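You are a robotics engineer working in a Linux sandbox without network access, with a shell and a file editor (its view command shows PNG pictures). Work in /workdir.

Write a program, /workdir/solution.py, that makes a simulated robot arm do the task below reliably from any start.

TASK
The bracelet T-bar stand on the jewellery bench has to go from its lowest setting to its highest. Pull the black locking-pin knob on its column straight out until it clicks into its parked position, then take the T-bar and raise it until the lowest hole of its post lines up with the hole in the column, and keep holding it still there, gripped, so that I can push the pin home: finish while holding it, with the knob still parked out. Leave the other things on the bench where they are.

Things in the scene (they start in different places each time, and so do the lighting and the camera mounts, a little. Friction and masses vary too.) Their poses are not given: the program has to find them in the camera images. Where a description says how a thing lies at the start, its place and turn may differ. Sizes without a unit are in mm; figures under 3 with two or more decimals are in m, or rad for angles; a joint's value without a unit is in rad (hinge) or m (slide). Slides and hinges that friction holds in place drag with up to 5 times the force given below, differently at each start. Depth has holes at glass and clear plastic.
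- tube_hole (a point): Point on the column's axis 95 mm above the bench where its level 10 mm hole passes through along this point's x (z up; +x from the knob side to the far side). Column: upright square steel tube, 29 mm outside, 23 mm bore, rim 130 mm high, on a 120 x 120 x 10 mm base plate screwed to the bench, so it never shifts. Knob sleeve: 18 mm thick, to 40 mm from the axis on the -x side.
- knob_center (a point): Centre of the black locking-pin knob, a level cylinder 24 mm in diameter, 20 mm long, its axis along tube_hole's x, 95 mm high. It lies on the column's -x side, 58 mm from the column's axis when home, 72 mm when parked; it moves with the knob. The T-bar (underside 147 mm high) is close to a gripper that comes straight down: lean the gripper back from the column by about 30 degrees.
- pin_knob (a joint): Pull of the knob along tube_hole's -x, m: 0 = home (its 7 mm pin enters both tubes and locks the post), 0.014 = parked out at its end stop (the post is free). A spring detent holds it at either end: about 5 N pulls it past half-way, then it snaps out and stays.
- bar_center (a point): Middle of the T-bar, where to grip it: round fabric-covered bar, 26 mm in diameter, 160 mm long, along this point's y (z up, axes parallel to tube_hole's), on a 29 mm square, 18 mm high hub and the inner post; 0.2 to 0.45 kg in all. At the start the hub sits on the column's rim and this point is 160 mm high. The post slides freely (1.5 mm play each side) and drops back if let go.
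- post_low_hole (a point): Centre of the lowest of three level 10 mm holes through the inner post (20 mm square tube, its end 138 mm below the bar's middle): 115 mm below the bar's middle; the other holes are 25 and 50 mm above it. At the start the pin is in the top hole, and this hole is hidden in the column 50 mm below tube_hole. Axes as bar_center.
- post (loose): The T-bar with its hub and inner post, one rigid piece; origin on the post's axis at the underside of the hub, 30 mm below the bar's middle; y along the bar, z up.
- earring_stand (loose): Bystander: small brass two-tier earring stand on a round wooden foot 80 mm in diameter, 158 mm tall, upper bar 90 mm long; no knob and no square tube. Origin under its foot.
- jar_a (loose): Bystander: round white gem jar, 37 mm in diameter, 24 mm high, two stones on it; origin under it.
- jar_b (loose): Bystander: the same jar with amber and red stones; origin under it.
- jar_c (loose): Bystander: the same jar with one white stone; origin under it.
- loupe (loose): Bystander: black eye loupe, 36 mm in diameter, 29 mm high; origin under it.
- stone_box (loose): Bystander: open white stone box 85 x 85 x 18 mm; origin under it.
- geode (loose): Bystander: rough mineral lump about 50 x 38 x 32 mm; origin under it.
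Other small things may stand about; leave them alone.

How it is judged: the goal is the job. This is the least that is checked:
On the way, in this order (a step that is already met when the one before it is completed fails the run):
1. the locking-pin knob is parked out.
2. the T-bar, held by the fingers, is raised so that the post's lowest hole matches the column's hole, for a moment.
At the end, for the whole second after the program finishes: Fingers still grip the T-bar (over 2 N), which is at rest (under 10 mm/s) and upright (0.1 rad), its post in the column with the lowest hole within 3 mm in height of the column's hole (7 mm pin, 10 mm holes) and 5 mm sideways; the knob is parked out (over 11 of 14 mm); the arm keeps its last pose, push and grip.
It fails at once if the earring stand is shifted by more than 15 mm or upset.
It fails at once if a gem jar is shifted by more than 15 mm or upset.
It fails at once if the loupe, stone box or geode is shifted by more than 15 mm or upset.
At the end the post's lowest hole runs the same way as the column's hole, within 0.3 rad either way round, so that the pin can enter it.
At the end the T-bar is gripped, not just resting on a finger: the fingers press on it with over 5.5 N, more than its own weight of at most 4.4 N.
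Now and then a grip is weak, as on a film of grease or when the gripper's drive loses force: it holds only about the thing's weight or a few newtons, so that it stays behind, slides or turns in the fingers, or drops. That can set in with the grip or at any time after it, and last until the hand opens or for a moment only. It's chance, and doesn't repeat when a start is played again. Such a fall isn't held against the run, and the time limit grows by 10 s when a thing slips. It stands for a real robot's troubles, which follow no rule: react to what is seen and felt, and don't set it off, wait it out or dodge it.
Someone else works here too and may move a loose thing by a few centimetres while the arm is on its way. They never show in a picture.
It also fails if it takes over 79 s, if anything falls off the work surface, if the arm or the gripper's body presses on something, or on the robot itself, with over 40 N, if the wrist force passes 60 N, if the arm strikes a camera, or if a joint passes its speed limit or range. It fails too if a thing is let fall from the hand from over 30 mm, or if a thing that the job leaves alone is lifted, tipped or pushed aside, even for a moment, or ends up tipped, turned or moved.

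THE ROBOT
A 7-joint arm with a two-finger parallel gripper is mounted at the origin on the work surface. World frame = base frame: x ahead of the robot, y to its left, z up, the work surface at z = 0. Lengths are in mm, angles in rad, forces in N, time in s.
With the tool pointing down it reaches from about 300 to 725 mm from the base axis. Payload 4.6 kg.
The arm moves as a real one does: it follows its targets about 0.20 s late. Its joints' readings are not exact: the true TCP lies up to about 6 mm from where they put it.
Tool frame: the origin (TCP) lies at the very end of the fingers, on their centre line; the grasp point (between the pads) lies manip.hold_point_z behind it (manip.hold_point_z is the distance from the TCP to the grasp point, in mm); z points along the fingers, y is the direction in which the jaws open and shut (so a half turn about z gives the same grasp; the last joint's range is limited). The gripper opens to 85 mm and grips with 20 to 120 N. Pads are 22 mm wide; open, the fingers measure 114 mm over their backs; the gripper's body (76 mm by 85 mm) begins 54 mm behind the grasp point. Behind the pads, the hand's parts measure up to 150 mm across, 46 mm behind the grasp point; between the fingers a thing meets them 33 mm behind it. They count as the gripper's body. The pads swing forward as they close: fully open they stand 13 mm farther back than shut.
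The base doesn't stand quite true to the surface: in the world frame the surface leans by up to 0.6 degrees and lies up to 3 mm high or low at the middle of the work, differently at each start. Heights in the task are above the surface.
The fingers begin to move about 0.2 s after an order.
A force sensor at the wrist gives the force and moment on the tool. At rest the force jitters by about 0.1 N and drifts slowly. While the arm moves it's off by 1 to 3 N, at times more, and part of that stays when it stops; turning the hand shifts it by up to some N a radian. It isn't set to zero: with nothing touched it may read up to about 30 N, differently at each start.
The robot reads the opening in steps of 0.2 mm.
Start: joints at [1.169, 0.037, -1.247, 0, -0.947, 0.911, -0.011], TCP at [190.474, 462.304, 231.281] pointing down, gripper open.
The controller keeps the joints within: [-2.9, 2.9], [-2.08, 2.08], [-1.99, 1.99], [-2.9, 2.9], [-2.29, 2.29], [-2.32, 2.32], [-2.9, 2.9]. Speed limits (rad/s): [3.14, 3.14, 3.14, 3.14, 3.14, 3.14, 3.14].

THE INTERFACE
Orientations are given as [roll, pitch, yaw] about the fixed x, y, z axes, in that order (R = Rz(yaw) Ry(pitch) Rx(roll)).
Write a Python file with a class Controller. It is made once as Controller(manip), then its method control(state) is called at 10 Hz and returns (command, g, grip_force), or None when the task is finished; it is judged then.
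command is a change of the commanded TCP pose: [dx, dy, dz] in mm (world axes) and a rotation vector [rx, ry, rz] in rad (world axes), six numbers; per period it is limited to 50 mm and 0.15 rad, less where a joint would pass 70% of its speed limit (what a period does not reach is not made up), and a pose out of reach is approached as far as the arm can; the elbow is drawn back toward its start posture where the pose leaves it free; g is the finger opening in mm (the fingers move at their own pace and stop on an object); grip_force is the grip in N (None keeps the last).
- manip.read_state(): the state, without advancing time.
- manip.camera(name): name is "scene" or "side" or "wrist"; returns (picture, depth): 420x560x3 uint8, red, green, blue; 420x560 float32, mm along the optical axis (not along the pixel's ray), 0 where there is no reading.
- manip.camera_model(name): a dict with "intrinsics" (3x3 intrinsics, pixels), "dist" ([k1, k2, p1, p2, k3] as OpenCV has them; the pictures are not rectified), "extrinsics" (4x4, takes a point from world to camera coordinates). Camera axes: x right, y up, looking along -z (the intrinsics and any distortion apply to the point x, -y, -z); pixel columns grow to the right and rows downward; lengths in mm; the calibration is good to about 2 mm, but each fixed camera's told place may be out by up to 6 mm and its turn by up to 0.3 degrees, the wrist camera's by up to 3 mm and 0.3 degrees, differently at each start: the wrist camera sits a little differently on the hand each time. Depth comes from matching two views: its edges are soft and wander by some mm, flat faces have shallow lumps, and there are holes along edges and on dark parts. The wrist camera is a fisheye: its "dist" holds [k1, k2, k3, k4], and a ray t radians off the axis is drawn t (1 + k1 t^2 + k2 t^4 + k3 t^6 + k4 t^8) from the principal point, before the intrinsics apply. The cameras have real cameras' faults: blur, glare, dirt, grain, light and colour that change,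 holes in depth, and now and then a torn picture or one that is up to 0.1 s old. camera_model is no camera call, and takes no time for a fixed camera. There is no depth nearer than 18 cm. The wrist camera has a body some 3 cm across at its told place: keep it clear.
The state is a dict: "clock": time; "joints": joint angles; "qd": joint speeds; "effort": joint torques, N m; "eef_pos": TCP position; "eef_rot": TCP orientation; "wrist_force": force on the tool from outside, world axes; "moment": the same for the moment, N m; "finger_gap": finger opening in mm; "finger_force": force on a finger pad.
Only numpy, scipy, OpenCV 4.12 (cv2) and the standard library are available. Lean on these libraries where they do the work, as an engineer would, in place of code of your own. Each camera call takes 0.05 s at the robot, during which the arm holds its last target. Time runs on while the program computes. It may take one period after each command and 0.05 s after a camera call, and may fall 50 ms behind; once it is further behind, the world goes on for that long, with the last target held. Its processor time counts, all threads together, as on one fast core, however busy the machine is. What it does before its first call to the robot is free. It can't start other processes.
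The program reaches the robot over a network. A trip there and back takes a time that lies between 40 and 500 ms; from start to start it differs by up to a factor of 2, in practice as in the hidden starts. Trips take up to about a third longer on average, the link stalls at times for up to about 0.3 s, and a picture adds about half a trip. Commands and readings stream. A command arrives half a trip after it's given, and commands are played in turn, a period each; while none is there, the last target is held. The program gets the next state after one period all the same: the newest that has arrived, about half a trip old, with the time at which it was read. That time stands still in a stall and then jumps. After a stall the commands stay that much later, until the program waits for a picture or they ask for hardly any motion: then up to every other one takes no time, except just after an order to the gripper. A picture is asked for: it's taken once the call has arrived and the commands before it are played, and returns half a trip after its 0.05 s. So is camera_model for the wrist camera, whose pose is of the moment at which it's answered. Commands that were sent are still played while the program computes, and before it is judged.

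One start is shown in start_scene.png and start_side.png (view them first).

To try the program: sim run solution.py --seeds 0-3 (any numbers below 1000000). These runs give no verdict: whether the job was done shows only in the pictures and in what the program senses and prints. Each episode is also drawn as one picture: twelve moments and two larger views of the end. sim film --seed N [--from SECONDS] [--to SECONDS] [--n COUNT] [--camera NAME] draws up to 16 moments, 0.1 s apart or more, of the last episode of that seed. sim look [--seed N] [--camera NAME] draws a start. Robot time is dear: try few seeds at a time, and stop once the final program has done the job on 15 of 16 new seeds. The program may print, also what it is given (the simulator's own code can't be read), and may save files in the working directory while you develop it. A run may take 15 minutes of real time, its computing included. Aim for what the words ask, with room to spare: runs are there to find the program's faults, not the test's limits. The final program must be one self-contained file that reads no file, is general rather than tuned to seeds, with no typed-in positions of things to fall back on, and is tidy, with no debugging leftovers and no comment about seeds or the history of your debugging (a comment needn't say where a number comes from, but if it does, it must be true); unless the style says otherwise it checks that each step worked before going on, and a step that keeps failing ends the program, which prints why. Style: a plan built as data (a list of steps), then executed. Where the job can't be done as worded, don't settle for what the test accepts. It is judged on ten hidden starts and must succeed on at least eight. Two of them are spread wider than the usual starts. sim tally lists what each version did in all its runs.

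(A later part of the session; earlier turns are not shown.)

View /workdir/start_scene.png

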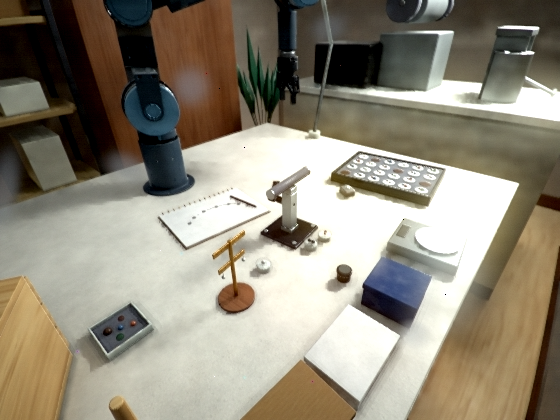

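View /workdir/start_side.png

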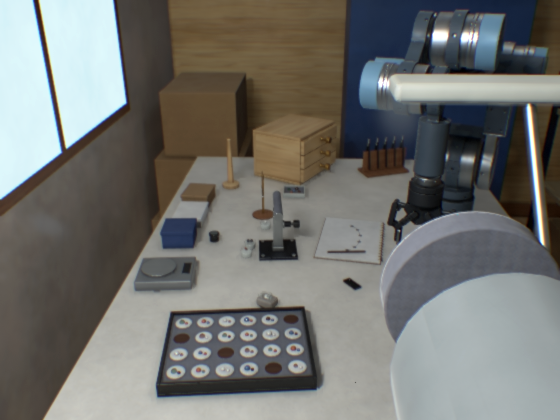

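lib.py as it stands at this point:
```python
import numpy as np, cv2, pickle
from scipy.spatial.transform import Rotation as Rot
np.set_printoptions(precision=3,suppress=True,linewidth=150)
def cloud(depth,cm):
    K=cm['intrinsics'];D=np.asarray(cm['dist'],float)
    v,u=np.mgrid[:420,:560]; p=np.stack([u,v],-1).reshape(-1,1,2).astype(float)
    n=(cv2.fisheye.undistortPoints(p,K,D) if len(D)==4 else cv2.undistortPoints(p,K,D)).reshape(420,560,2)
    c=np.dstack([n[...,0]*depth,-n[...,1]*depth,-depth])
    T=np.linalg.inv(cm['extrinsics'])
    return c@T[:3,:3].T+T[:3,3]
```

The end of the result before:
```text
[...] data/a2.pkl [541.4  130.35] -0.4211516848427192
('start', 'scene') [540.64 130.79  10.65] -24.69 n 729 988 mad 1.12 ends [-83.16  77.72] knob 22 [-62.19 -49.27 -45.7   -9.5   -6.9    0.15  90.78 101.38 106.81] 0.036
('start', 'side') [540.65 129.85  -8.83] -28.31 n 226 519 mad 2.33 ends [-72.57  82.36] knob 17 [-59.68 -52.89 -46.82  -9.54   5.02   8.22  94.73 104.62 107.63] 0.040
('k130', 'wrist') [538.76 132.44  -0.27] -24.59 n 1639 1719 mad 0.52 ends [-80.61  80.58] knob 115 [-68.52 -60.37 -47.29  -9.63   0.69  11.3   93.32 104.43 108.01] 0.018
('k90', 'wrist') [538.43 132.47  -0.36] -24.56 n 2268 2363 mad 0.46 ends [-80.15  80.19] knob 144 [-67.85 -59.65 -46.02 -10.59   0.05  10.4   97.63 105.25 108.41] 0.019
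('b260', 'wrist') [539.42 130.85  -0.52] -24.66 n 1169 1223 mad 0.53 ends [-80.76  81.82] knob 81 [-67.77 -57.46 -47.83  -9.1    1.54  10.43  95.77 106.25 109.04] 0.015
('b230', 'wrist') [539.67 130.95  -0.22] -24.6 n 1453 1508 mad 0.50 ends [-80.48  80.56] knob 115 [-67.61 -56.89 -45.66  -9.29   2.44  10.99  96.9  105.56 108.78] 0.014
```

```bash
cd /workdir; cat > e2_.py <<'E'
class Controller(Base):
    tag='b'
    def trace(s,n,S,f0,d=None):
        for i in range(n):
            dd=np.zeros(3) if d is None else d
            s.p=s.p+dd
            yield np.r_[dd,0,0,0]
            print(f"  {s.st['clock']:.2f} g {s.g:.0f} gap {s.st['finger_gap']:.1f} ff {s.st['finger_force']:.1f} F",S.inv().apply(s.st['wrist_force']-f0),'e',S.inv().apply(s.st['eef_pos']-s.p))
    def see(s,key,v,pull=0):
        s.snap(key); (im,dp),cm,st=s.rec[key,'wrist']; v,q,r=fit(cloud(dp,cm),v,pull); print(key,v); s.rec[key]=v; return v
    def run(s):
        s.p,s.R=pose(s.st)
        s.snap('start',('scene','side'))
        P=np.vstack([cloud(s.rec['start',c][0][1],s.rec['start',c][1]) for c in ('scene','side')])
        e,c,x,sz=coarse(P); yaw=np.arctan2(x[1],x[0]); v=np.r_[c,0,yaw]
        down=Rot.from_euler('x',np.pi)
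        def kn(v):
            S=Rot.from_euler('z',v[3]); Rk=S*Rot.from_euler('y',-np.radians(30))*down
            return S,Rk,Rk.apply([0,0,1]),v[:3]+S.apply([-58,0,95])
        S,Rk,z,k=kn(v)
        yield from s.move(s.p+[0,0,60],s.R,settle=0)
        yield from s.move(k-z*100,Rk,v=350)
        v=s.see('k',v); S,Rk,z,k=kn(v)
        s.g=45
        yield from s.move(k-z*60,Rk,settle=0)
        yield from s.move(k+z*14,Rk,v=100)
        f0=s.st['wrist_force']
        for g in range(38,14,-2):
            s.g=g; yield from s.trace(1,S,f0)
        yield from s.trace(10,S,f0)
        s.snap('kg')
        print('pull')
        yield from s.trace(14,S,f0,S.apply([-1,0,0]))
        yield from s.trace(8,S,f0)
        s.g=50
        yield from s.trace(8,S,f0)
        yield from s.move(k-z*100,Rk)
        s.see('k2',v,14)
        sg=np.sign(np.arctan2(v[1],v[0])-v[3])
        Rb=S*Rot.from_euler('z',sg*np.pi/2)*down
        yield from s.move(v[:3]+[0,0,235],Rb,w=1.2)
        v=s.see('b',v,14); S=Rot.from_euler('z',v[3]); Rb=S*Rot.from_euler('z',sg*np.pi/2)*down
        yield from s.move(v[:3]+[0,0,150],Rb,v=100)
        f0=s.st['wrist_force']
        for g in range(40,16,-2):
            s.g=g; yield from s.trace(1,S,f0)
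        yield from s.trace(10,S,f0)
        s.f=60
        yield from s.trace(8,S,f0)
        A=('wrist','scene','side')
        s.snap('g0',A)
        print('lift')
        yield from s.trace(16,S,f0,np.array([0,0,3.]))
        yield from s.trace(8,S,f0)
        s.snap('g48',A)
        yield from s.move(s.p+[0,0,2],Rb)
        s.snap('g50',A)
        yield from s.wait(20)
        s.snap('g50b',A)
E
cat base.py fit.py e2_.py > e2.py; sim run e2.py --seeds 1
```

```text
seed 1: ran (39.05 s, 0.06 s of it while the program computed)
  peaks (forces smoothed over 0.04 s; joint_speed as a share of its limit): {'wrist_N': 13.12, 'joint_speed': 0.55}
  printed:
    t=5.6 err [0.07 0.12 0.34] [ 0.13 -0.51  0.06] q [-1.07 -0.08 -1.6   0.52 -0.91  0.66 -1.45] F [  1.03 -14.55  -6.87]
    k [ 539.67 -256.72   -5.8     0.41]
    t=8.7 err [0.09 0.14 0.28] [ 0.17 -0.62 -0.07] q [-0.95  0.02 -1.72  0.53 -0.82  0.49 -1.48] F [  1.02 -14.75  -6.99]
      8.79 g 38 gap 45.0 ff 0.0 F [0.12 0.09 0.04] e [0.15 0.06 0.27]
      8.89 g 36 gap 45.0 ff 0.0 F [ 0.04 -0.34  0.07] e [0.14 0.07 0.24]
      8.99 g 34 gap 45.0 ff 0.0 F [ 0.11  0.06 -0.05] e [0.15 0.05 0.24]
      9.09 g 32 gap 45.0 ff 0.0 F [-0.04 -0.04 -0.01] e [0.15 0.04 0.22]
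      9.19 g 30 gap 40.3 ff 0.0 F [ 0.07 -0.08 -0.02] e [0.15 0.03 0.22]
      9.29 g 28 gap 36.2 ff 0.0 F [-0.04  0.31  0.04] e [0.16 0.03 0.22]
      9.39 g 26 gap 34.1 ff 0.0 F [-0.    0.01  0.02] e [ 0.16 -0.    0.23]
      9.49 g 24 gap 32.1 ff 0.0 F [0.02 0.12 0.04] e [ 0.16 -0.03  0.21]
      9.59 g 22 gap 30.2 ff 0.0 F [ 0.03 -0.09  0.07] e [ 0.16 -0.01  0.2 ]
      9.69 g 20 gap 28.2 ff 0.0 F [ 0.15 -0.03  0.09] e [ 0.16 -0.03  0.18]
      9.79 g 18 gap 26.2 ff 3.4 F [-3.09 -7.34  1.69] e [ 0.17 -0.49  0.23]
      9.89 g 16 gap 24.3 ff 4.9 F [ -4.94 -10.95   0.16] e [ 0.14 -1.4   0.36]
      9.99 g 16 gap 23.3 ff 22.6 F [ -6.81 -10.97   1.65] e [ 0.13 -1.6   0.4 ]
      10.09 g 16 gap 23.3 ff 22.6 F [ -6.55 -10.94   1.77] e [ 0.12 -1.61  0.42]
      10.19 g 16 gap 23.3 ff 22.6 F [ -6.55 -10.85   1.6 ] e [ 0.14 -1.59  0.4 ]
      10.29 g 16 gap 23.3 ff 22.6 F [ -6.48 -11.07   1.67] e [ 0.13 -1.62  0.42]
      10.39 g 16 gap 23.3 ff 22.6 F [ -6.73 -10.96   1.59] e [ 0.13 -1.63  0.42]
      10.49 g 16 gap 23.3 ff 22.6 F [ -6.83 -10.95   1.62] e [ 0.14 -1.61  0.43]
      10.59 g 16 gap 23.3 ff 22.6 F [ -6.78 -10.96   1.68] e [ 0.12 -1.63  0.41]
      10.69 g 16 gap 23.3 ff 22.6 F [ -6.62 -11.07   1.71] e [ 0.13 -1.63  0.42]
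      10.79 g 16 gap 23.3 ff 22.6 F [ -6.62 -11.15   1.88] e [ 0.12 -1.6   0.4 ]
      10.89 g 16 gap 23.3 ff 22.6 F [ -6.68 -10.89   1.73] e [ 0.13 -1.62  0.4 ]
    pull
      11.68 g 16 gap 23.3 ff 22.6 F [ -6.63 -11.22   1.66] e [ 1.14 -1.63  0.43]
      11.78 g 16 gap 23.3 ff 22.6 F [ -6.67 -11.18   1.62] e [ 2.13 -1.62  0.43]
      11.88 g 16 gap 23.3 ff 22.6 F [ -6.62 -10.99   1.63] e [ 3.12 -1.61  0.42]
      11.98 g 16 gap 23.3 ff 22.2 F [ 0.11 -9.56  0.97] e [ 4.07 -1.66  0.43]
      12.08 g 16 gap 23.3 ff 21.6 F [ 7.17 -8.93 -2.75] e [ 5.   -1.66  0.5 ]
      12.18 g 16 gap 23.3 ff 21.4 F [ 7.41 -8.36 -3.87] e [ 5.49 -1.68  0.55]
      12.28 g 16 gap 23.3 ff 21.5 F [ 7.58 -7.66 -3.38] e [ 5.62 -1.69  0.55]
      12.38 g 16 gap 23.3 ff 21.5 F [ 7.42 -7.76 -3.37] e [ 5.71 -1.68  0.53]
      12.48 g 16 gap 23.3 ff 21.5 F [ 6.78 -7.33 -2.6 ] e [ 5.74 -1.67  0.53]
      12.58 g 16 gap 23.3 ff 21.5 F [ 6.6  -7.09 -2.54] e [ 5.71 -1.65  0.52]
      12.68 g 16 gap 23.3 ff 21.6 F [ 5.41 -6.95 -1.6 ] e [ 5.66 -1.65  0.52]
      12.78 g 16 gap 23.3 ff 21.7 F [ 4.06 -6.56 -1.07] e [ 5.59 -1.66  0.52]
      12.88 g 16 gap 23.3 ff 21.9 F [ 3.14 -6.46 -0.41] e [ 5.51 -1.64  0.51]
      12.98 g 16 gap 23.3 ff 22.0 F [ 1.88 -6.27  0.25] e [ 5.42 -1.67  0.53]
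      13.08 g 16 gap 23.3 ff 22.1 F [ 0.79 -5.34  1.  ] e [ 4.35 -1.65  0.52]
      13.18 g 16 gap 23.3 ff 22.2 F [ 0.23 -5.16  1.73] e [ 3.3  -1.66  0.55]
      13.28 g 16 gap 23.3 ff 22.2 F [ 0.06 -4.86  2.28] e [ 2.25 -1.65  0.54]
      13.38 g 16 gap 23.3 ff 22.3 F [-0.26 -5.08  2.39] e [ 1.43 -1.63  0.55]
      13.48 g 16 gap 23.3 ff 22.3 F [-0.53 -5.41  2.57] e [ 0.93 -1.64  0.55]
      13.58 g 16 gap 23.3 ff 22.3 F [-0.67 -5.2   2.68] e [ 0.79 -1.62  0.55]
      13.68 g 16 gap 23.3 ff 22.3 F [-0.17 -5.28  2.46] e [ 0.72 -1.63  0.57]
      13.78 g 16 gap 23.3 ff 22.3 F [-0.36 -5.26  2.58] e [ 0.69 -1.62  0.55]
      13.88 g 50 gap 23.3 ff 22.3 F [-0.34 -5.5   2.68] e [ 0.66 -1.61  0.54]
      13.98 g 50 gap 23.3 ff 22.3 F [-0.25 -5.5   2.85] e [ 0.67 -1.63  0.56]
      14.07 g 50 gap 23.3 ff 22.3 F [-0.17 -5.44  2.83] e [ 0.66 -1.62  0.55]
      14.18 g 50 gap 23.3 ff 22.3 F [-0.13 -5.94  2.94] e [ 0.67 -1.62  0.56]
      14.28 g 50 gap 28.0 ff 0.0 F [-0.3 -0.1  0.3] e [ 0.61 -1.01  0.36]
      14.38 g 50 gap 42.9 ff 0.0 F [-0.13 -0.13  0.03] e [ 0.56  0.32 -0.07]
      14.48 g 50 gap 50.0 ff 0.0 F [ 0.04  0.13 -0.29] e [ 0.51  0.37 -0.03]
      14.58 g 50 gap 50.0 ff 0.0 F [-0.09  0.07 -0.2 ] e [0.42 0.31 0.09]
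    t=16.2 err [0.11 0.28 0.05] [ 0.45 -0.44  0.06] q [-1.08 -0.09 -1.62  0.52 -0.93  0.64 -1.47] F [  1.15 -14.68  -7.12]
    k2 [ 539.65 -256.97   -5.72    0.41]
    t=19.9 err [0.06 0.15 0.28] [-0.67 -0.32  0.03] q [-0.45  0.35 -0.94 -0.   -0.79  1.06  0.71] F [  0.5  -13.32  -6.67]
    b [ 542.24 -257.67   -4.93    0.4 ]
    t=22.8 err [0.31 0.07 0.35] [-0.85 -0.68 -0.03] q [-0.45  0.36 -1.11 -0.   -0.77  0.91  0.71] F [  0.37 -13.25  -6.34]
      22.88 g 40 gap 50.0 ff 0.0 F [0.21 0.04 0.05] e [ 0.33 -0.08  0.31]
      22.98 g 38 gap 50.0 ff 0.0 F [ 0.11 -0.08 -0.05] e [ 0.36 -0.12  0.29]
      23.07 g 36 gap 50.0 ff 0.0 F [0.27 0.29 0.05] e [ 0.31 -0.05  0.23]
      23.18 g 34 gap 50.0 ff 0.0 F [-0.01 -0.08 -0.12] e [0.19 0.09 0.14]
      23.28 g 32 gap 45.3 ff 0.0 F [ 0.01  0.27 -0.13] e [0.14 0.14 0.12]
      23.38 g 30 gap 38.1 ff 0.0 F [ 0.25 -0.    0.06] e [0.09 0.19 0.07]
      23.48 g 28 gap 36.2 ff 0.0 F [ 0.08 -0.05  0.12] e [0.05 0.24 0.01]
      23.58 g 26 gap 34.1 ff 0.0 F [ 0.01  0.2  -0.19] e [ 0.04  0.28 -0.02]
      23.68 g 24 gap 32.1 ff 0.0 F [ 0.09  0.17 -0.25] e [ 0.02  0.3  -0.05]
      23.78 g 22 gap 30.2 ff 0.0 F [ 0.3   0.09 -0.16] e [ 0.01  0.3  -0.06]
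      23.88 g 20 gap 28.2 ff 0.0 F [ 0.23  0.25 -0.15] e [0.04 0.25 0.04]
      23.98 g 18 gap 26.2 ff 1.7 F [-3.25  0.4   2.54] e [0.04 0.18 0.13]
      24.08 g 18 gap 25.1 ff 20.3 F [-3.88  1.1   3.55] e [-0.09  0.12  0.28]
      24.18 g 18 gap 25.1 ff 20.2 F [-3.44  0.47  3.3 ] e [-0.11  0.12  0.27]
      24.28 g 18 gap 25.1 ff 20.2 F [-3.47  0.48  3.36] e [-0.11  0.13  0.26]
      24.38 g 18 gap 25.1 ff 20.2 F [-3.38  0.58  2.33] e [-0.1   0.14  0.28]
      24.48 g 18 gap 25.1 ff 20.2 F [-3.64  0.86  3.15] e [-0.08  0.13  0.26]
      24.58 g 18 gap 25.1 ff 20.3 F [-4.02  1.28  3.57] e [-0.08  0.11  0.28]
      24.68 g 18 gap 25.1 ff 20.3 F [-4.35  1.42  4.04] e [-0.08  0.1   0.28]
      24.78 g 18 gap 25.1 ff 20.3 F [-4.5   1.91  4.14] e [-0.07  0.1   0.27]
      24.88 g 18 gap 25.1 ff 20.3 F [-4.69  1.59  4.4 ] e [-0.08  0.11  0.26]
      24.98 g 18 gap 25.1 ff 20.3 F [-4.66  1.82  4.21] e [-0.09  0.1   0.26]
      25.08 g 18 gap 25.1 ff 20.3 F [-4.33  1.74  4.4 ] e [-0.07  0.09  0.26]
      25.18 g 18 gap 25.1 ff 20.3 F [-4.71  1.78  4.23] e [-0.06  0.1   0.27]
      25.28 g 18 gap 24.0 ff 58.4 F [-6.64  2.5   7.33] e [-0.03  0.03  0.44]
      25.38 g 18 gap 24.0 ff 58.5 F [-6.14  1.82  8.3 ] e [-0.04  0.06  0.43]
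      25.48 g 18 gap 24.0 ff 58.5 F [-6.22  1.81  8.12] e [-0.05  0.07  0.44]
      25.58 g 18 gap 24.0 ff 58.5 F [-6.19  2.16  7.55] e [-0.05  0.06  0.43]
      25.68 g 18 gap 24.0 ff 58.5 F [-6.12  1.79  7.7 ] e [-0.04  0.07  0.43]
      25.78 g 18 gap 24.0 ff 58.4 F [-5.67  1.63  7.05] e [-0.04  0.08  0.44]
    lift
      27.44 g 18 gap 24.0 ff 58.4 F [-5.66  1.78  6.6 ] e [-0.04  0.07 -2.55]
      27.54 g 18 gap 24.0 ff 58.4 F [-5.36  1.57  6.47] e [-0.05  0.07 -5.55]
      27.64 g 18 gap 24.0 ff 58.4 F [-5.6   1.63  6.36] e [-0.05  0.06 -8.55]
      27.74 g 18 gap 24.0 ff 59.0 F [-4.56  0.62 -3.65] e [ -0.05   0.04 -11.45]
      27.84 g 18 gap 24.0 ff 59.1 F [-3.47  0.07 -4.9 ] e [  0.01   0.01 -13.29]
      27.94 g 18 gap 24.0 ff 59.1 F [-2.88 -0.1  -4.72] e [  0.04  -0.02 -13.82]
      28.04 g 18 gap 24.0 ff 59.1 F [-2.7  -0.09 -4.88] e [  0.08   0.01 -13.81]
      28.14 g 18 gap 24.0 ff 59.1 F [-2.56 -0.15 -4.49] e [  0.13   0.03 -13.55]
      28.24 g 18 gap 24.0 ff 59.1 F [-2.59 -0.23 -4.66] e [  0.19   0.03 -13.35]
      28.34 g 18 gap 24.0 ff 59.1 F [-2.03 -0.37 -4.78] e [  0.23   0.03 -13.2 ]
      28.44 g 18 gap 24.0 ff 59.1 F [-1.98 -0.34 -4.76] e [  0.27   0.05 -13.14]
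      28.53 g 18 gap 24.0 ff 59.1 F [-1.47 -0.26 -4.09] e [  0.31   0.04 -13.34]
      28.64 g 18 gap 24.0 ff 59.2 F [-1.36 -0.86 -4.52] e [  0.32   0.04 -13.07]
      28.74 g 18 gap 24.0 ff 59.2 F [-0.89  0.13 -4.16] e [  0.34   0.06 -13.05]
      28.84 g 18 gap 24.0 ff 59.2 F [-0.32 -0.14 -4.11] e [  0.34   0.04 -13.05]
      28.94 g 18 gap 24.0 ff 59.2 F [-0.08 -0.1  -3.87] e [  0.33   0.05 -13.06]
      29.04 g 18 gap 24.0 ff 59.2 F [ 0.34 -0.19 -4.41] e [  0.32   0.06 -10.05]
      29.14 g 18 gap 24.0 ff 59.2 F [ 0.14 -0.16 -4.32] e [ 0.28  0.1  -7.06]
      29.24 g 18 gap 24.0 ff 59.2 F [ 0.    0.37 -4.61] e [ 0.27  0.11 -4.01]
      29.34 g 18 gap 24.0 ff 59.2 F [-0.27 -0.21 -4.17] e [ 0.3   0.08 -1.47]
      29.44 g 18 gap 24.0 ff 59.2 F [ 0.04 -0.01 -4.23] e [ 0.28  0.12 -0.34]
      29.54 g 18 gap 24.0 ff 59.2 F [ 0.12 -0.21 -4.14] e [0.23 0.16 0.09]
      29.64 g 18 gap 24.0 ff 59.2 F [ 0.09 -0.03 -4.31] e [0.19 0.22 0.22]
      29.74 g 18 gap 24.0 ff 59.2 F [ 0.08 -0.02 -4.25] e [0.16 0.25 0.27]
    t=32.5 err [0.13 0.18 0.25] [-0.64 -0.26 -0.04] q [-0.45  0.35 -1.01 -0.   -0.78  1.    0.71] F [  0.42 -13.34 -10.66]
seed 1 drawn, picture: /workdir/pics/film_10_1.png
1 run
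```

```bash
cd /workdir; cat > v5.py <<'E'
from lib import *
import sys
def project(P,cm):
    E=cm['extrinsics']; c=(P@E[:3,:3].T+E[:3,3])*[1,-1,-1]; D=np.asarray(cm['dist'],float)
    f=cv2.fisheye.projectPoints if len(D)==4 else cv2.projectPoints
    return f(c.reshape(-1,1,3),np.zeros(3),np.zeros(3),cm['intrinsics'],D)[0].reshape(-1,2)
d=pickle.load(open(sys.argv[1],'rb')); v=d['b']; rows=[]
for c,h in (('wrist',90),('scene',70),('side',50)):
    row=[]
    for k in ('g0','g48','g50','g50b'):
        (im,dp),cm,st=d[k,c]; u,w=project(v[None,:3]+[0,0,160],cm)[0].astype(int)
        if c=='wrist': u,w=280,225
        row.append(cv2.resize(im[w-h:w+h,u-h:u+h,::-1],(480,480),interpolation=cv2.INTER_CUBIC))
    rows.append(np.hstack(row))
cv2.imwrite('v.png',np.vstack(rows))
E
python3 v5.py data/b0.pkl
```

View /workdir/v.png

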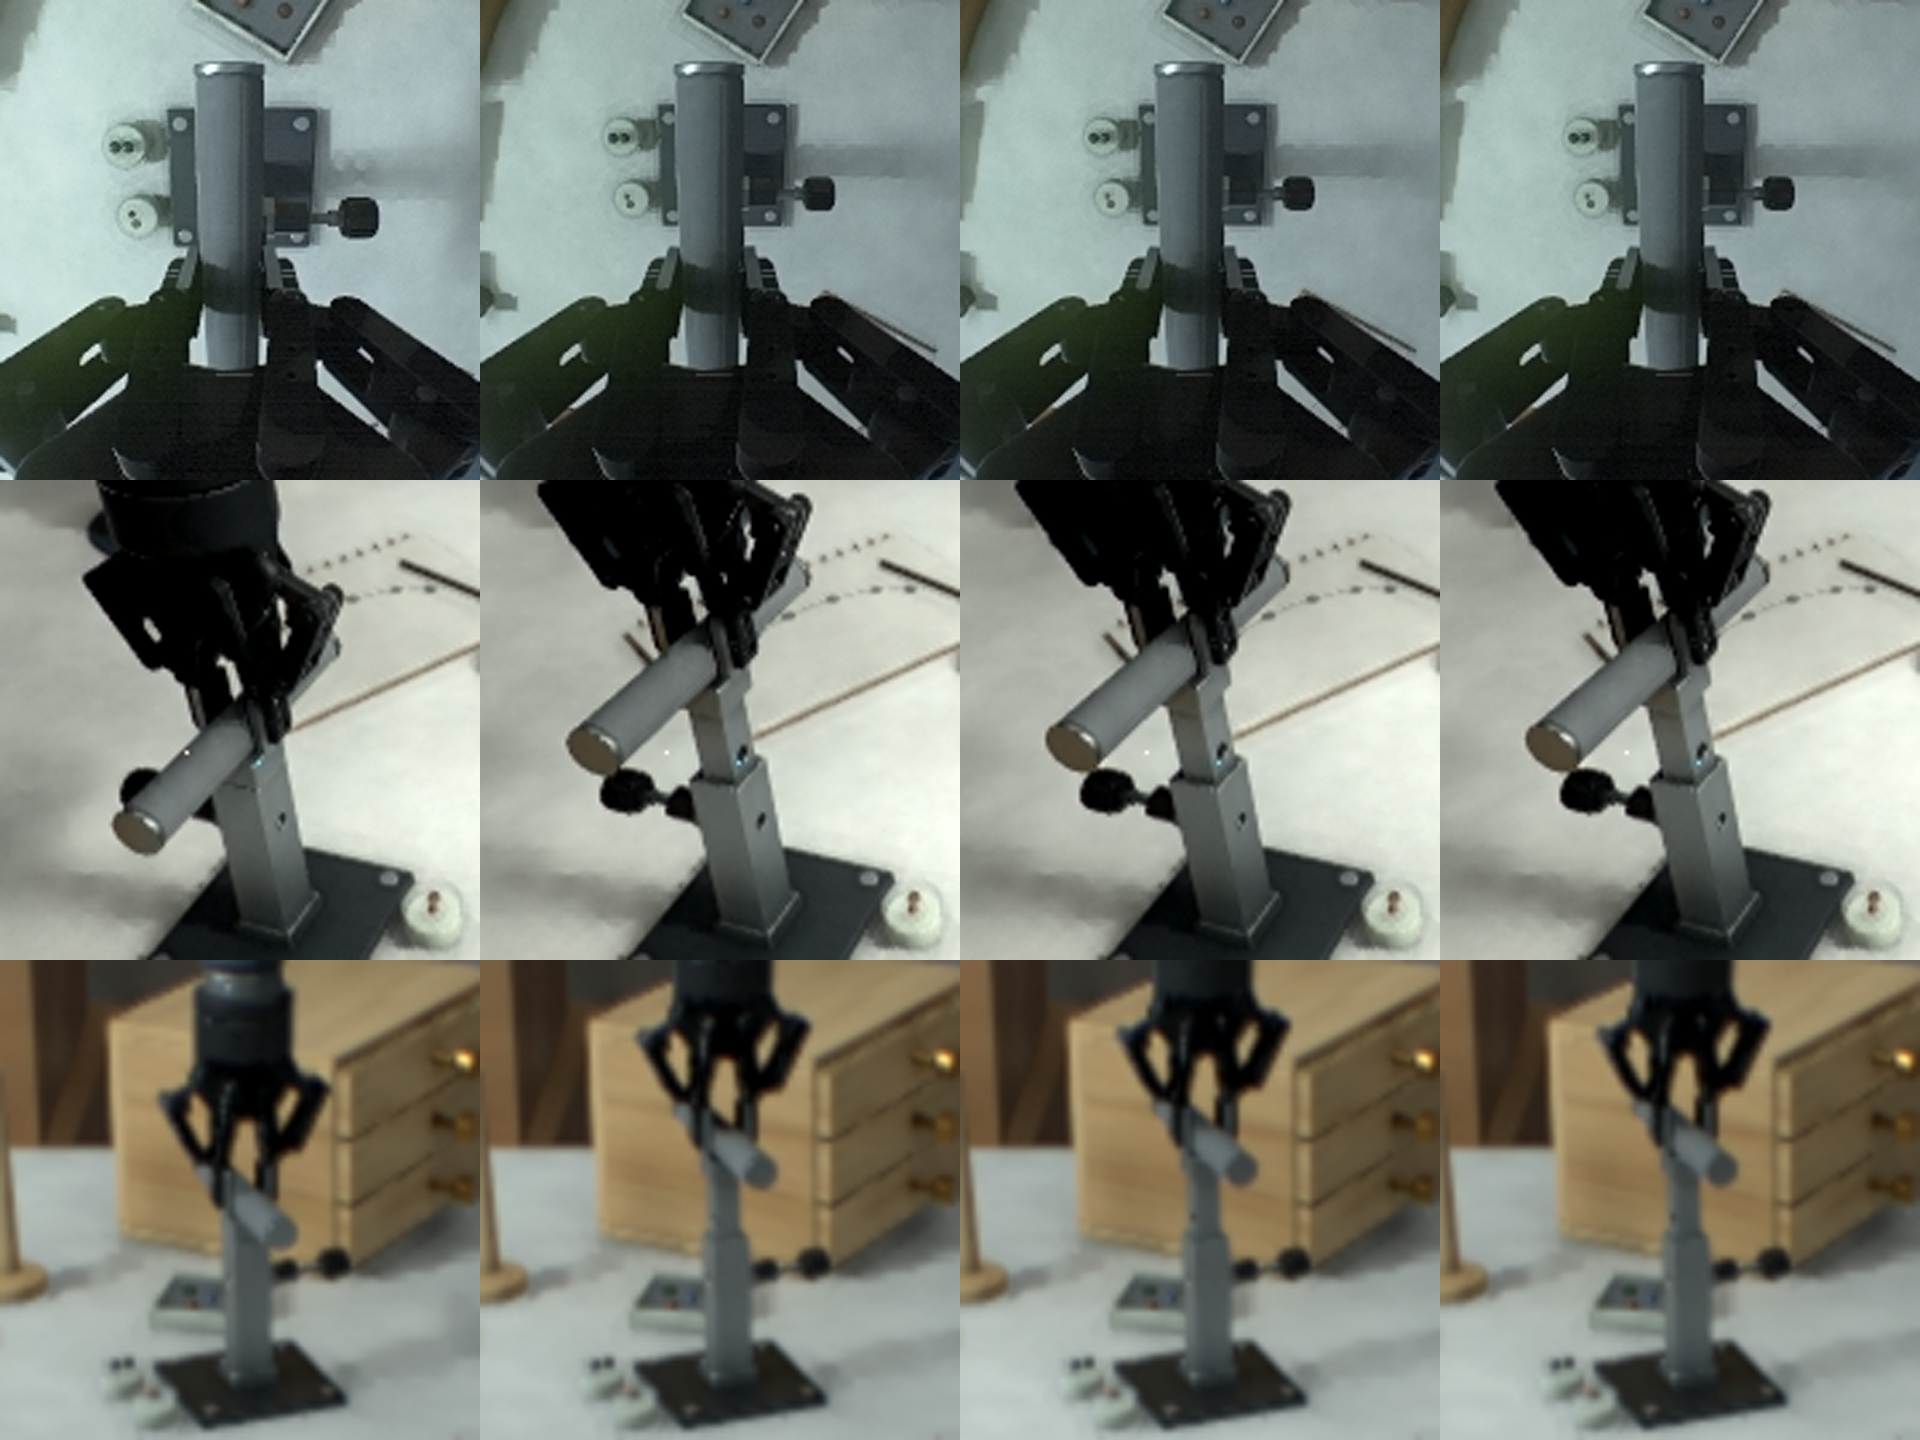

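```bash
cd /workdir; cat > solution.py <<'E'
"""Park the locking-pin knob of the T-bar stand, raise the T-bar to its top setting and hold it.

The job is the list PLAN at the end of this file. Each step is a generator that yields one
command per period and raises StepFailed when its check does not pass.

Stand frame: origin on the bench under the column's axis, x from the knob to the far side,
y along the bar, z up. Units: mm, rad, N, s.
"""
from collections import Counter, namedtuple

import cv2
import numpy as np
from scipy.ndimage import map_coordinates
from scipy.optimize import least_squares
from scipy.spatial.transform import Rotation

# The stand
BAR_HEIGHT, BAR_RADIUS, BAR_HALF_LENGTH = 160.0, 13.0, 80.0
COLUMN_HALF_WIDTH, HUB_TOP = 14.5, 148.0
SLEEVE_RADIUS, SLEEVE_END = 9.0, 40.0
KNOB_HEIGHT, KNOB_HOME, KNOB_RADIUS, KNOB_HALF_LENGTH = 95.0, 58.0, 12.0, 10.0
KNOB_TRAVEL, KNOB_PARKED = 14.0, 11.0
RISE = 50.0

# The hand
KNOB_LEAN = np.radians(30)
KNOB_GRIP_DEPTH = 14.0      # fingertips past the knob's centre
KNOB_VIEW_BACK = 100.0      # fingertips short of the knob's centre while looking
KNOB_ENTRY_BACK = 180.0     # the same where the hand comes in over the things on the bench
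BAR_VIEW_HEIGHT = 235.0
BAR_GRIP_HEIGHT = 151.0     # fingertips just above the hub, which is wider than the bar
OPENING = 50.0
LIGHT_GRIP, FIRM_GRIP = 20.0, 40.0
FORCE_LIMIT = 30.0

PERIOD = 0.1
TIME_LIMIT = 79.0
MAX_TRIES = 4
UP = np.array([0.0, 0.0, 1.0])
POINTING_DOWN = Rotation.from_euler("x", np.pi)


class StepFailed(Exception):
    """A step's check did not pass; the message says why."""


def require(condition, reason):
    if not condition:
        raise StepFailed(reason)


# ---------------------------------------------------------------------------- seeing

class View:
    """One picture with its depth and camera model."""

    def __init__(self, picture, depth, model):
        self.picture, self.depth = picture, depth
        self.intrinsics = np.asarray(model["intrinsics"], float)
        self.dist = np.asarray(model["dist"], float)
        self.lens = cv2.fisheye if len(self.dist) == 4 else cv2
        self.from_world = np.diag([1.0, -1.0, -1.0, 1.0]) @ model["extrinsics"]
        self.to_world = np.linalg.inv(self.from_world)
        self.position = self.to_world[:3, 3]

    def rays(self, pixels):
        """World directions through pixels, scaled to unit depth."""
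        flat = self.lens.undistortPoints(pixels.reshape(-1, 1, 2).astype(float),
                                         self.intrinsics, self.dist).reshape(-1, 2)
        return np.c_[flat, np.ones(len(flat))] @ self.to_world[:3, :3].T

    def project(self, points):
        """Pixels and depths of world points."""
        seen = points @ self.from_world[:3, :3].T + self.from_world[:3, 3]
        pixels, _ = self.lens.projectPoints(seen.reshape(-1, 1, 3), np.zeros(3), np.zeros(3),
                                            self.intrinsics, self.dist)
        return pixels.reshape(-1, 2), seen[:, 2]

    def cloud(self):
        rows, cols = np.nonzero(self.depth > 0)
        require(len(rows) > 0, "the picture has no depth")
        return self.position + self.rays(np.c_[cols, rows]) * self.depth[rows, cols, None]


class Stand:
    """Pose of the stand frame in the world."""

    def __init__(self, origin, yaw):
        self.origin, self.yaw = np.asarray(origin, float), yaw
        self.rotation = Rotation.from_euler("z", yaw)

    def to_world(self, points):
        return self.origin + self.rotation.apply(points)

    def to_local(self, points):
        return self.rotation.apply(points - self.origin, inverse=True)


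def surface_distance(points):
    """Signed distance from stand-frame points to the bar, column and sleeve."""
    def solid(*bounds):
        bounds = np.stack(bounds)
        return np.linalg.norm(np.maximum(bounds, 0), axis=0) + np.minimum(bounds.max(0), 0)

    x, y, z = points.T
    return np.minimum.reduce([
        solid(np.hypot(x, z - BAR_HEIGHT) - BAR_RADIUS, abs(y) - BAR_HALF_LENGTH),
        solid(abs(x) - COLUMN_HALF_WIDTH, abs(y) - COLUMN_HALF_WIDTH, z - HUB_TOP),
        solid(np.hypot(y, z - KNOB_HEIGHT) - SLEEVE_RADIUS, x, -x - SLEEVE_END)])


def find_bar(cloud):
    """Rough stand pose from the patch at bar height whose outline is most like the bar's.

    Of the two ways round, the one with the knob toward the robot is returned.
    """
    reach, cell = 850.0, 5.0
    radius = np.hypot(cloud[:, 0], cloud[:, 1])
    level = cloud[(radius > 250) & (radius < reach) & (abs(cloud[:, 2] - BAR_HEIGHT - 6) < 18), :2]
    cells = tuple(((level + reach) / cell).astype(int).T)
    grid = np.zeros((int(2 * reach / cell) + 1,) * 2, np.uint8)
    grid[cells] = 1
    count, labels = cv2.connectedComponents(grid)
    labels = labels[cells]
    best_misfit, best = 70.0, None
    for label in range(1, count):
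        patch = level[labels == label]
        if len(patch) < 40:
            continue
        mean = patch.mean(0)
        axes = np.linalg.svd(patch - mean, full_matrices=False)[2]
        low, high = np.percentile((patch - mean) @ axes.T, [2, 98], axis=0)
        misfit = abs(high - low - [2 * BAR_HALF_LENGTH, 2 * BAR_RADIUS]) @ [1, 2]
        if misfit < best_misfit:
            centre = mean + (low + high) / 2 @ axes
            outward = axes[1] * np.sign(axes[1] @ centre)
            best_misfit, best = misfit, Stand([*centre, 0], np.arctan2(outward[1], outward[0]))
    require(best is not None, "no T-bar seen on the bench")
    return best


def fit_stand(cloud, guess):
    """Refine a stand pose against depth points."""
    local = guess.to_local(cloud)
    cloud = cloud[(np.hypot(local[:, 0], local[:, 1]) < 120) & (abs(local[:, 2] - 125) < 75)]

    def residuals(pose, points):
        return surface_distance(Stand(pose[:3], pose[3]).to_local(points))

    pose = np.r_[guess.origin, guess.yaw]
    for gate, scale in ((20.0, 3.0), (5.0, 1.0)):
        near = cloud[abs(residuals(pose, cloud)) < gate]
        require(len(near) > 150, "too little of the stand is seen")
        pose = least_squares(residuals, pose, args=(near,), loss="cauchy", f_scale=scale,
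                             x_scale=[1, 1, 1, 0.02], max_nfev=15).x
    stand = Stand(pose[:3], pose[3])
    local = stand.to_local(cloud)
    on_bar = local[(local[:, 2] > HUB_TOP) & (abs(surface_distance(local)) < 3)]
    require(len(on_bar) > 100 and np.ptp(on_bar[:, 1]) > 1.6 * BAR_HALF_LENGTH,
            "what is seen does not fit the T-bar")
    return stand


def measure_knob(view, stand):
    """How far the knob is out, from where the camera starts to see past its outer end.

    The knob is black and may have no depth itself, so only the bench behind it is relied on.
    """
    distances = np.arange(SLEEVE_END, 105.0, 0.5)
    across = np.linspace(-6, 6, 7)
    x, y = np.meshgrid(-distances, across, indexing="ij")
    z = KNOB_HEIGHT - np.sqrt(KNOB_RADIUS ** 2 - y ** 2)
    pixels, depths = view.project(stand.to_world(np.c_[x.ravel(), y.ravel(), z.ravel()]))
    measured = map_coordinates(view.depth, pixels.T[::-1], order=0)
    free = (measured > depths + 30).reshape(x.shape).mean(1)
    end = distances[np.argmin(np.cumsum(free - 0.5))]
    return end - KNOB_HOME - KNOB_HALF_LENGTH


# ---------------------------------------------------------------------------- moving

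class Arm:
    """Streams commands to the arm and keeps track of the pose commanded so far."""

    def __init__(self, manip):
        self.manip = manip
        self.state = manip.read_state()
        self.position, self.rotation = self.measured_pose()
        self.opening, self.grip_force = OPENING, LIGHT_GRIP
        self.force_zero = np.array(self.state["wrist_force"])

    def measured_pose(self):
        return np.array(self.state["eef_pos"]), Rotation.from_euler("xyz", self.state["eef_rot"])

    def force(self):
        return self.state["wrist_force"] - self.force_zero

    def jaw_axis(self):
        return self.rotation.apply([0, 1, 0])

    def look(self, camera):
        return View(*self.manip.camera(camera), self.manip.camera_model(camera))

    def command(self, position, rotation):
        step = np.r_[position - self.position, (rotation * self.rotation.inv()).as_rotvec()]
        self.position, self.rotation = position, rotation
        return step

    def wait(self, seconds):
        """Hold the target until the robot's own clock has gone on by this much."""
        until = self.state["clock"] + seconds
        while self.state["clock"] < until - PERIOD / 2:
            yield np.zeros(6)

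    def settle(self):
        """Wait until the readings show the arm at rest at its target, or as near as it gets."""
        yield from self.wait(0.4)
        deadline = self.state["clock"] + 1.5
        while self.state["clock"] < deadline:
            before, clock = self.measured_pose()[0], self.state["clock"]
            yield from self.wait(0.2)
            now = self.measured_pose()[0]
            if np.linalg.norm(now - before) < 0.3 and np.linalg.norm(now - self.position) < 3:
                return

    def glide(self, position, rotation=None, speed=200.0, guarded=False, around_base=False):
        """Send a smooth move, straight or swinging around the base."""
        start, start_rotation = self.position, self.rotation
        turn = np.zeros(3) if rotation is None else (rotation * start_rotation.inv()).as_rotvec()
        seconds = 1.5 * max(np.linalg.norm(position - start) / speed, np.linalg.norm(turn) / 1.2)
        for t in np.linspace(0, 1, max(3, int(np.ceil(seconds / PERIOD))) + 1)[1:]:
            share = t * t * (3 - 2 * t)
            point = start + share * (position - start)
            if around_base:
                a, b = complex(*start[:2]), complex(*position[:2])
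                swung = a * (b / a) ** share
                point[:2] = swung.real, swung.imag
            if guarded:
                require(np.linalg.norm(self.force()) < FORCE_LIMIT, "the hand met resistance")
            yield self.command(point, Rotation.from_rotvec(share * turn) * start_rotation)

    def go(self, position, rotation, **options):
        """Move through free air, make up for any motion that was cut short, and zero the force."""
        for _ in range(3):
            yield from self.glide(position, rotation, **options)
            yield from self.settle()
            reached, turned = self.measured_pose()
            if np.linalg.norm(reached - position) < 2 and (rotation * turned.inv()).magnitude() < 0.02:
                self.force_zero = np.array(self.state["wrist_force"])
                return
            self.position, self.rotation = reached, turned
        raise StepFailed("the arm cannot reach its pose")

    def close_on(self, width):
        """Close gently on a fixed thing and give way sideways until it is centred in the jaws."""
        self.grip_force = LIGHT_GRIP
        for self.opening in np.arange(width + 14, width - 12, -2.0):
            yield np.zeros(6)
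        yield from self.wait(0.7)
        require(abs(self.state["finger_gap"] - width) < 4.5,
                f"the fingers closed to {self.state['finger_gap']:.1f} mm, not on {width:.0f} mm")
        yield from self.give_way()

    def give_way(self):
        for _ in range(4):
            push = self.force() @ self.jaw_axis()
            if abs(push) < 5:
                return
            yield from self.glide(self.position + self.jaw_axis() * np.clip(push / 12, -1.5, 1.5))
            yield from self.wait(0.7)

    def release(self):
        self.opening, self.grip_force = OPENING, LIGHT_GRIP
        deadline = self.state["clock"] + 3
        while self.state["finger_gap"] < OPENING - 4:
            require(self.state["clock"] < deadline, "the fingers do not open")
            yield np.zeros(6)
E
cp solution.py part1.py; cat > e3_.py <<'E'
import pickle,os
np.set_printoptions(precision=2,suppress=True,linewidth=170)
class Controller:
    def __init__(s,m): s.a=Arm(m); s.m=m; s.gen=s.run(); s.rec={}
    def control(s,st):
        s.a.state=st; c=next(s.gen,None)
        if c is None:
            pickle.dump(s.rec,open(f'data/c{len([f for f in os.listdir("data") if f.startswith("c")])}.pkl','wb')); return None
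        return c,s.a.opening,s.a.grip_force
    def look(s,key,c):
        r=(*s.m.camera(c),s.m.camera_model(c)); s.rec[key,c]=r; s.rec[key]=s.a.state; return View(*r)
    def p(s,t):
        a=s.a; print(t,f"t={a.state['clock']:.1f} gap {a.state['finger_gap']:.1f} ff {a.state['finger_force']:.1f} Ftool",a.rotation.inv().apply(a.force()),'e',a.measured_pose()[0]-a.position,'q',a.state['joints'])
    def run(s):
        a=s.a
        sc=s.look('start','scene'); s.look('start','side'); P=sc.cloud(); S=fit_stand(P,find_bar(P)); print(S.origin,S.yaw)
        def kn(S,d):
            R=S.rotation*Rotation.from_euler('y',-KNOB_LEAN)*POINTING_DOWN
            return S.to_world([-58,0,95])+R.apply([0,0,d]),R
        yield from a.glide(*kn(S,-180),speed=350,around_base=True)
        yield from a.go(*kn(S,-100)); s.p('view')
        v=s.look('k','wrist'); S=fit_stand(v.cloud(),S); print(S.origin,S.yaw,'knob',measure_knob(v,S))
        yield from a.go(*kn(S,14),speed=120); p0=a.position
        yield from a.close_on(24); s.p('knob'); off=(a.position-p0)@a.jaw_axis(); print('off',off)
        yield from a.glide(a.position+S.rotation.apply([-14.5,0,0]),speed=15,guarded=True)
        yield from a.settle(); s.p('pulled')
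        yield from a.release()
        yield from a.go(*kn(S,-100))
        v=s.look('k2','wrist'); S=fit_stand(v.cloud(),S); print(S.origin,S.yaw,'knob',measure_knob(v,S))
        sg=np.sign(np.arctan2(S.origin[1],S.origin[0])-S.yaw)
        def br(S,h):
            R=S.rotation*Rotation.from_euler('z',sg*np.pi/2)*POINTING_DOWN
            return S.to_world([0,0,h])+R.apply([0,off,0]),R
        yield from a.glide(*kn(S,-150))
        yield from a.go(*br(S,235))
        v=s.look('b','wrist'); S=fit_stand(v.cloud(),S); print(S.origin,S.yaw,'knob',measure_knob(v,S)); s.rec['S']=(S.origin,S.yaw)
        for k,h,l in (('A',151,50),('B',154,47)):
            yield from a.go(*br(S,h),speed=120); p0=a.position
            yield from a.close_on(26); s.p('bar'); print('off',(a.position-p0)@a.jaw_axis())
            a.grip_force=40; yield from a.wait(.7); s.p('firm')
            if k=='A':
                for c in ('scene','side','wrist'): s.look('ref',c)
            p0=a.position
            yield from a.glide(p0+UP*l,speed=40,guarded=True); yield from a.settle(); s.p('up')
            for c in ('scene','side','wrist'): s.look(k,c)
            if k=='A':
                yield from a.glide(p0+UP*1,speed=60,guarded=True); yield from a.settle(); s.p('down')
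                yield from a.release()
E
cat part1.py e3_.py > e3.py; sim run e3.py --seeds 2-6
```

```text
seed 2: ran (41.88 s, 0.07 s of it while the program computed)
  peaks (forces smoothed over 0.04 s; joint_speed as a share of its limit): {'wrist_N': 11.95, 'joint_speed': 0.52}
  printed:
    [561.12 205.03   0.8 ] -0.3891809485893038
    view t=4.5 gap 50.0 ff 0.0 Ftool [0. 0. 0.] e [0.25 0.42 0.27] q [ 0.94 -0.2  -1.71 -0.51 -0.96  0.55  1.33]
    [558.58 204.3   -3.34] -0.3695903048713951 knob 0.5
    knob t=10.5 gap 23.3 ff 23.1 Ftool [ -3.47  -3.42 -10.23] e [0.41 0.66 0.25] q [ 0.81 -0.08 -1.83 -0.51 -0.83  0.38  1.31]
    off -0.4881060450019591
    pulled t=12.6 gap 23.3 ff 21.8 Ftool [ 5.39 -6.91  4.05] e [0.74 0.44 0.55] q [ 0.84 -0.1  -1.85 -0.52 -0.85  0.39  1.34]
    [558.69 204.23  -3.36] -0.3699597237066425 knob 13.5
    [561.46 205.19  -3.14] -0.36439223693533396 knob 34.0
    bar t=23.9 gap 25.1 ff 19.9 Ftool [-1.02  0.16 -1.64] e [0.05 0.15 0.18] q [ 0.34  0.35 -1.11  0.   -0.78  0.91 -0.87]
    off 0.0
    firm t=24.6 gap 24.4 ff 40.7 Ftool [-0.53 -0.41 -3.39] e [0.1  0.14 0.25] q [ 0.34  0.35 -1.11  0.   -0.78  0.91 -0.87]
    up t=28.5 gap 24.4 ff 40.0 Ftool [ 0.06 -0.16  4.27] e [0.03 0.12 0.33] q [ 0.34  0.34 -1.01  0.   -0.79  1.   -0.87]
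    down t=32.0 gap 24.4 ff 40.0 Ftool [-0.16 -0.25  4.13] e [0.19 0.23 0.33] q [ 0.34  0.35 -1.11  0.   -0.78  0.91 -0.87]
    bar t=35.7 gap 25.1 ff 19.9 Ftool [0.35 0.46 1.38] e [0.17 0.24 0.45] q [ 0.34  0.35 -1.1   0.   -0.78  0.91 -0.87]
    off 0.0
    firm t=36.4 gap 24.3 ff 40.9 Ftool [ 0.43  0.45 -0.07] e [0.19 0.24 0.54] q [ 0.34  0.35 -1.1   0.   -0.78  0.91 -0.87]
    up t=39.0 gap 24.3 ff 40.5 Ftool [-0.12  0.09  4.36] e [-0.04  0.06  0.26] q [ 0.34  0.34 -1.01  0.   -0.79  1.   -0.87]
seed 3: stopped at 32.16 s: the force at the wrist passed 60 N (32.16 s, 0.07 s of it while the program computed)
  peaks (forces smoothed over 0.04 s; joint_speed as a share of its limit): {'wrist_N': 60.61, 'joint_speed': 0.49}
  printed:
    [ 580.88 -222.63   -4.54] 0.07465619673230406
    view t=5.6 gap 50.0 ff 0.0 Ftool [0. 0. 0.] e [0.1  0.12 0.3 ] q [-0.84 -0.41 -1.87  0.42 -0.95  0.41 -0.94]
    [ 579.01 -221.     -6.44] 0.0845364189611446 knob 1.0
    knob t=10.6 gap 23.3 ff 22.4 Ftool [-2.86 -4.35 -9.05] e [0.15 0.44 0.2 ] q [-0.72 -0.19 -1.92  0.43 -0.81  0.26 -0.95]
    off 0.0
    pulled t=12.7 gap 23.3 ff 21.2 Ftool [ 6.19 -4.72  3.53] e [0.48 0.64 0.26] q [-0.75 -0.22 -1.94  0.43 -0.86  0.24 -0.98]
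    [ 578.82 -220.84   -6.36] 0.08394287033471522 knob 36.5
    [ 579.21 -223.57   -5.43] 0.07441299900666928 knob 18.5
    bar t=24.6 gap 25.1 ff 19.9 Ftool [-0.09 -0.55  0.05] e [-0.01  0.24  0.11] q [-0.38  0.43 -1.03 -0.   -0.74  0.95  1.12]
    off 0.0
    firm t=25.2 gap 24.8 ff 31.1 Ftool [-0.38 -0.3   2.07] e [-0.03  0.23  0.12] q [-0.38  0.43 -1.03 -0.   -0.74  0.95  1.12]
    up t=29.4 gap 16.0 ff 0.0 Ftool [-0.09  0.18  0.01] e [-0.07  0.14  0.11] q [-0.38  0.42 -0.93 -0.   -0.74  1.04  1.12]
seed 4: ran (43.67 s, 0.07 s of it while the program computed)
  peaks (forces smoothed over 0.04 s; joint_speed as a share of its limit): {'wrist_N': 13.64, 'joint_speed': 0.5}
  printed:
    [595.36  73.01   6.93] -0.3626504054408426
    view t=4.6 gap 50.0 ff 0.0 Ftool [0. 0. 0.] e [0.11 0.2  0.3 ] q [ 0.62 -0.43 -1.86 -0.44 -1.01  0.4   0.99]
    [599.29  72.49  -2.14] -0.3784109829391964 knob -0.5
    knob t=10.8 gap 23.3 ff 22.8 Ftool [ -4.29   1.82 -12.08] e [0.25 0.19 0.14] q [ 0.49 -0.2  -1.93 -0.44 -0.86  0.24  1.01]
    off 0.630336020817803
    pulled t=12.9 gap 23.3 ff 21.4 Ftool [6.65 0.33 2.57] e [ 0.56 -0.03  0.44] q [ 0.52 -0.23 -1.95 -0.45 -0.91  0.21  1.04]
    [599.16  71.97  -2.08] -0.377880612339086 knob 36.5
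    [598.41  74.13  -3.03] -0.37234311859312974 knob 34.5
    bar t=24.9 gap 25.1 ff 20.0 Ftool [-0.09  0.11  1.36] e [0.1  0.13 0.18] q [ 0.11  0.37 -1.09  0.   -0.77  0.92 -1.09]
    off 0.0
    firm t=25.6 gap 24.4 ff 42.3 Ftool [-0.01  0.03  2.47] e [0.06 0.15 0.19] q [ 0.11  0.37 -1.09  0.   -0.77  0.92 -1.09]
    up t=29.9 gap 24.4 ff 42.2 Ftool [-0.15  0.06  4.02] e [-0.22  0.16  0.18] q [ 0.11  0.36 -0.99  0.   -0.78  1.01 -1.09]
    down t=33.6 gap 24.4 ff 42.2 Ftool [-0.1   0.42  3.74] e [0.2  0.21 0.33] q [ 0.11  0.37 -1.09  0.   -0.77  0.92 -1.09]
    bar t=37.5 gap 25.1 ff 19.9 Ftool [0.73 0.5  0.4 ] e [0.11 0.2  0.34] q [ 0.11  0.37 -1.08  0.   -0.77  0.92 -1.09]
    off 0.0
    firm t=38.2 gap 24.4 ff 41.0 Ftool [ 0.54 -0.38 -3.9 ] e [0.11 0.19 0.43] q [ 0.11  0.37 -1.08  0.   -0.77  0.92 -1.09]
    up t=40.6 gap 24.4 ff 40.3 Ftool [ 0.08 -0.12  3.53] e [-0.03  0.14  0.21] q [ 0.11  0.36 -0.99  0.   -0.78  1.01 -1.09]
seed 5: ran (48.83 s, 0.06 s of it while the program computed)
  peaks (forces smoothed over 0.04 s; joint_speed as a share of its limit): {'wrist_N': 13.63, 'joint_speed': 0.5}
  printed:
    [ 481.51 -245.72   -2.6 ] -0.18650048884018527
    view t=6.0 gap 50.0 ff 0.0 Ftool [0. 0. 0.] e [0.1  0.13 0.28] q [-0.98 -0.68 -1.98  0.37 -1.39  0.08 -0.76]
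    [ 482.21 -243.7    -7.89] -0.18564648495269434 knob 0.5
    knob t=12.5 gap 23.3 ff 22.8 Ftool [ -5.17  -1.14 -11.92] e [0.22 0.6  0.14] q [-0.84 -0.33 -1.98  0.35 -1.4  -0.32 -0.75]
    off -0.6942853350957249
    pulled t=14.8 gap 23.3 ff 21.5 Ftool [ 3.12 -6.2   1.98] e [0.59 0.56 0.44] q [-0.87 -0.33 -1.98  0.37 -1.5  -0.4  -0.79]
    [ 482.13 -243.89   -7.66] -0.18439214557999614 knob 36.5
    [ 477.95 -245.88   -8.46] -0.19141029239597965 knob 21.5
    bar t=27.5 gap 25.1 ff 20.3 Ftool [-0.07  0.3  -4.33] e [0.19 0.15 0.36] q [-0.48  0.17 -1.29 -0.   -0.91  0.77  1.28]
    off 0.0
    firm t=28.2 gap 24.4 ff 40.3 Ftool [ 0.09  0.78 -6.85] e [0.17 0.15 0.43] q [-0.48  0.17 -1.3  -0.   -0.9   0.78  1.28]
    up t=33.1 gap 24.4 ff 39.5 Ftool [0.19 0.07 3.02] e [-0.13  0.32  0.16] q [-0.48  0.15 -1.21 -0.   -0.89  0.88  1.28]
    down t=37.7 gap 24.4 ff 39.5 Ftool [0.21 0.18 2.84] e [0.15 0.12 0.22] q [-0.48  0.16 -1.31 -0.   -0.87  0.8   1.28]
    bar t=41.8 gap 25.1 ff 20.2 Ftool [-0.57  1.39 -5.89] e [0.23 0.06 0.49] q [-0.48  0.16 -1.31 -0.   -0.87  0.81  1.28]
    off 0.0
    firm t=42.5 gap 24.4 ff 40.5 Ftool [-0.48  1.32 -6.88] e [ 0.29 -0.    0.58] q [-0.48  0.16 -1.31 -0.   -0.87  0.81  1.28]
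    up t=45.1 gap 24.4 ff 39.6 Ftool [-0.26 -0.24  3.08] e [0.09 0.19 0.16] q [-0.48  0.15 -1.22 -0.   -0.88  0.89  1.28]
seed 6: ran (44.78 s, 0.05 s of it while the program computed)
  peaks (forces smoothed over 0.04 s; joint_speed as a share of its limit): {'wrist_N': 18.46, 'joint_speed': 0.42}
  printed:
    [660.78  92.9    2.93] -0.09208235543793464
    view t=4.7 gap 50.0 ff 0.0 Ftool [0. 0. 0.] e [0.11 0.16 0.31] q [ 0.36 -0.38 -1.84 -0.24 -0.9   0.31  0.49]
    [658.37  89.51  -1.  ] -0.11021803419721835 knob 0.5
    knob t=10.9 gap 23.3 ff 22.4 Ftool [ -8.21  -3.52 -13.43] e [0.14 0.42 0.26] q [ 0.31 -0.13 -1.87 -0.25 -0.74  0.19  0.52]
    off -1.152483235577857
    pulled t=13.0 gap 23.3 ff 21.5 Ftool [-0.65 -4.74 -1.4 ] e [0.52 0.32 0.59] q [ 0.33 -0.18 -1.9  -0.26 -0.77  0.18  0.54]
    [658.39  89.75  -0.98] -0.11017221279428285 knob 15.0
    [661.58  91.17   0.05] -0.1062959357843256 knob 35.0
    bar t=25.5 gap 25.1 ff 20.2 Ftool [-0.28 -0.84 -3.83] e [0.12 0.1  0.27] q [ 0.13  0.58 -0.84  0.   -0.65  1.07 -1.34]
    off 0.0
    firm t=26.2 gap 24.4 ff 40.6 Ftool [-0.26 -1.01 -5.51] e [0.22 0.1  0.39] q [ 0.13  0.58 -0.84  0.   -0.65  1.07 -1.34]
    up t=30.7 gap 24.3 ff 39.6 Ftool [ 0.22 -0.25  4.24] e [0.12 0.17 0.09] q [ 0.13  0.59 -0.73  0.   -0.65  1.17 -1.34]
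    down t=34.5 gap 24.3 ff 39.6 Ftool [0.01 0.15 4.16] e [0.15 0.17 0.5 ] q [ 0.13  0.58 -0.84  0.   -0.65  1.07 -1.34]
    bar t=38.3 gap 25.1 ff 20.0 Ftool [-0.27 -0.82 -3.67] e [0.11 0.16 0.27] q [ 0.13  0.58 -0.83  0.   -0.65  1.08 -1.34]
    off 0.0
    firm t=39.0 gap 24.3 ff 40.6 Ftool [-0.36 -1.13 -6.75] e [0.21 0.18 0.4 ] q [ 0.13  0.58 -0.83  0.   -0.65  1.08 -1.34]
    up t=41.6 gap 24.3 ff 39.6 Ftool [-0.23  0.29  4.42] e [0.13 0.12 0.09] q [ 0.13  0.59 -0.73  0.   -0.65  1.17 -1.34]
seed 2 drawn, picture: /workdir/pics/film_15_2.png
seed 3 drawn, picture: /workdir/pics/film_15_3.png
seed 4 drawn, picture: /workdir/pics/film_15_4.png
seed 5 drawn, picture: /workdir/pics/film_15_5.png
seed 6 drawn, picture: /workdir/pics/film_15_6.png
5 run
```

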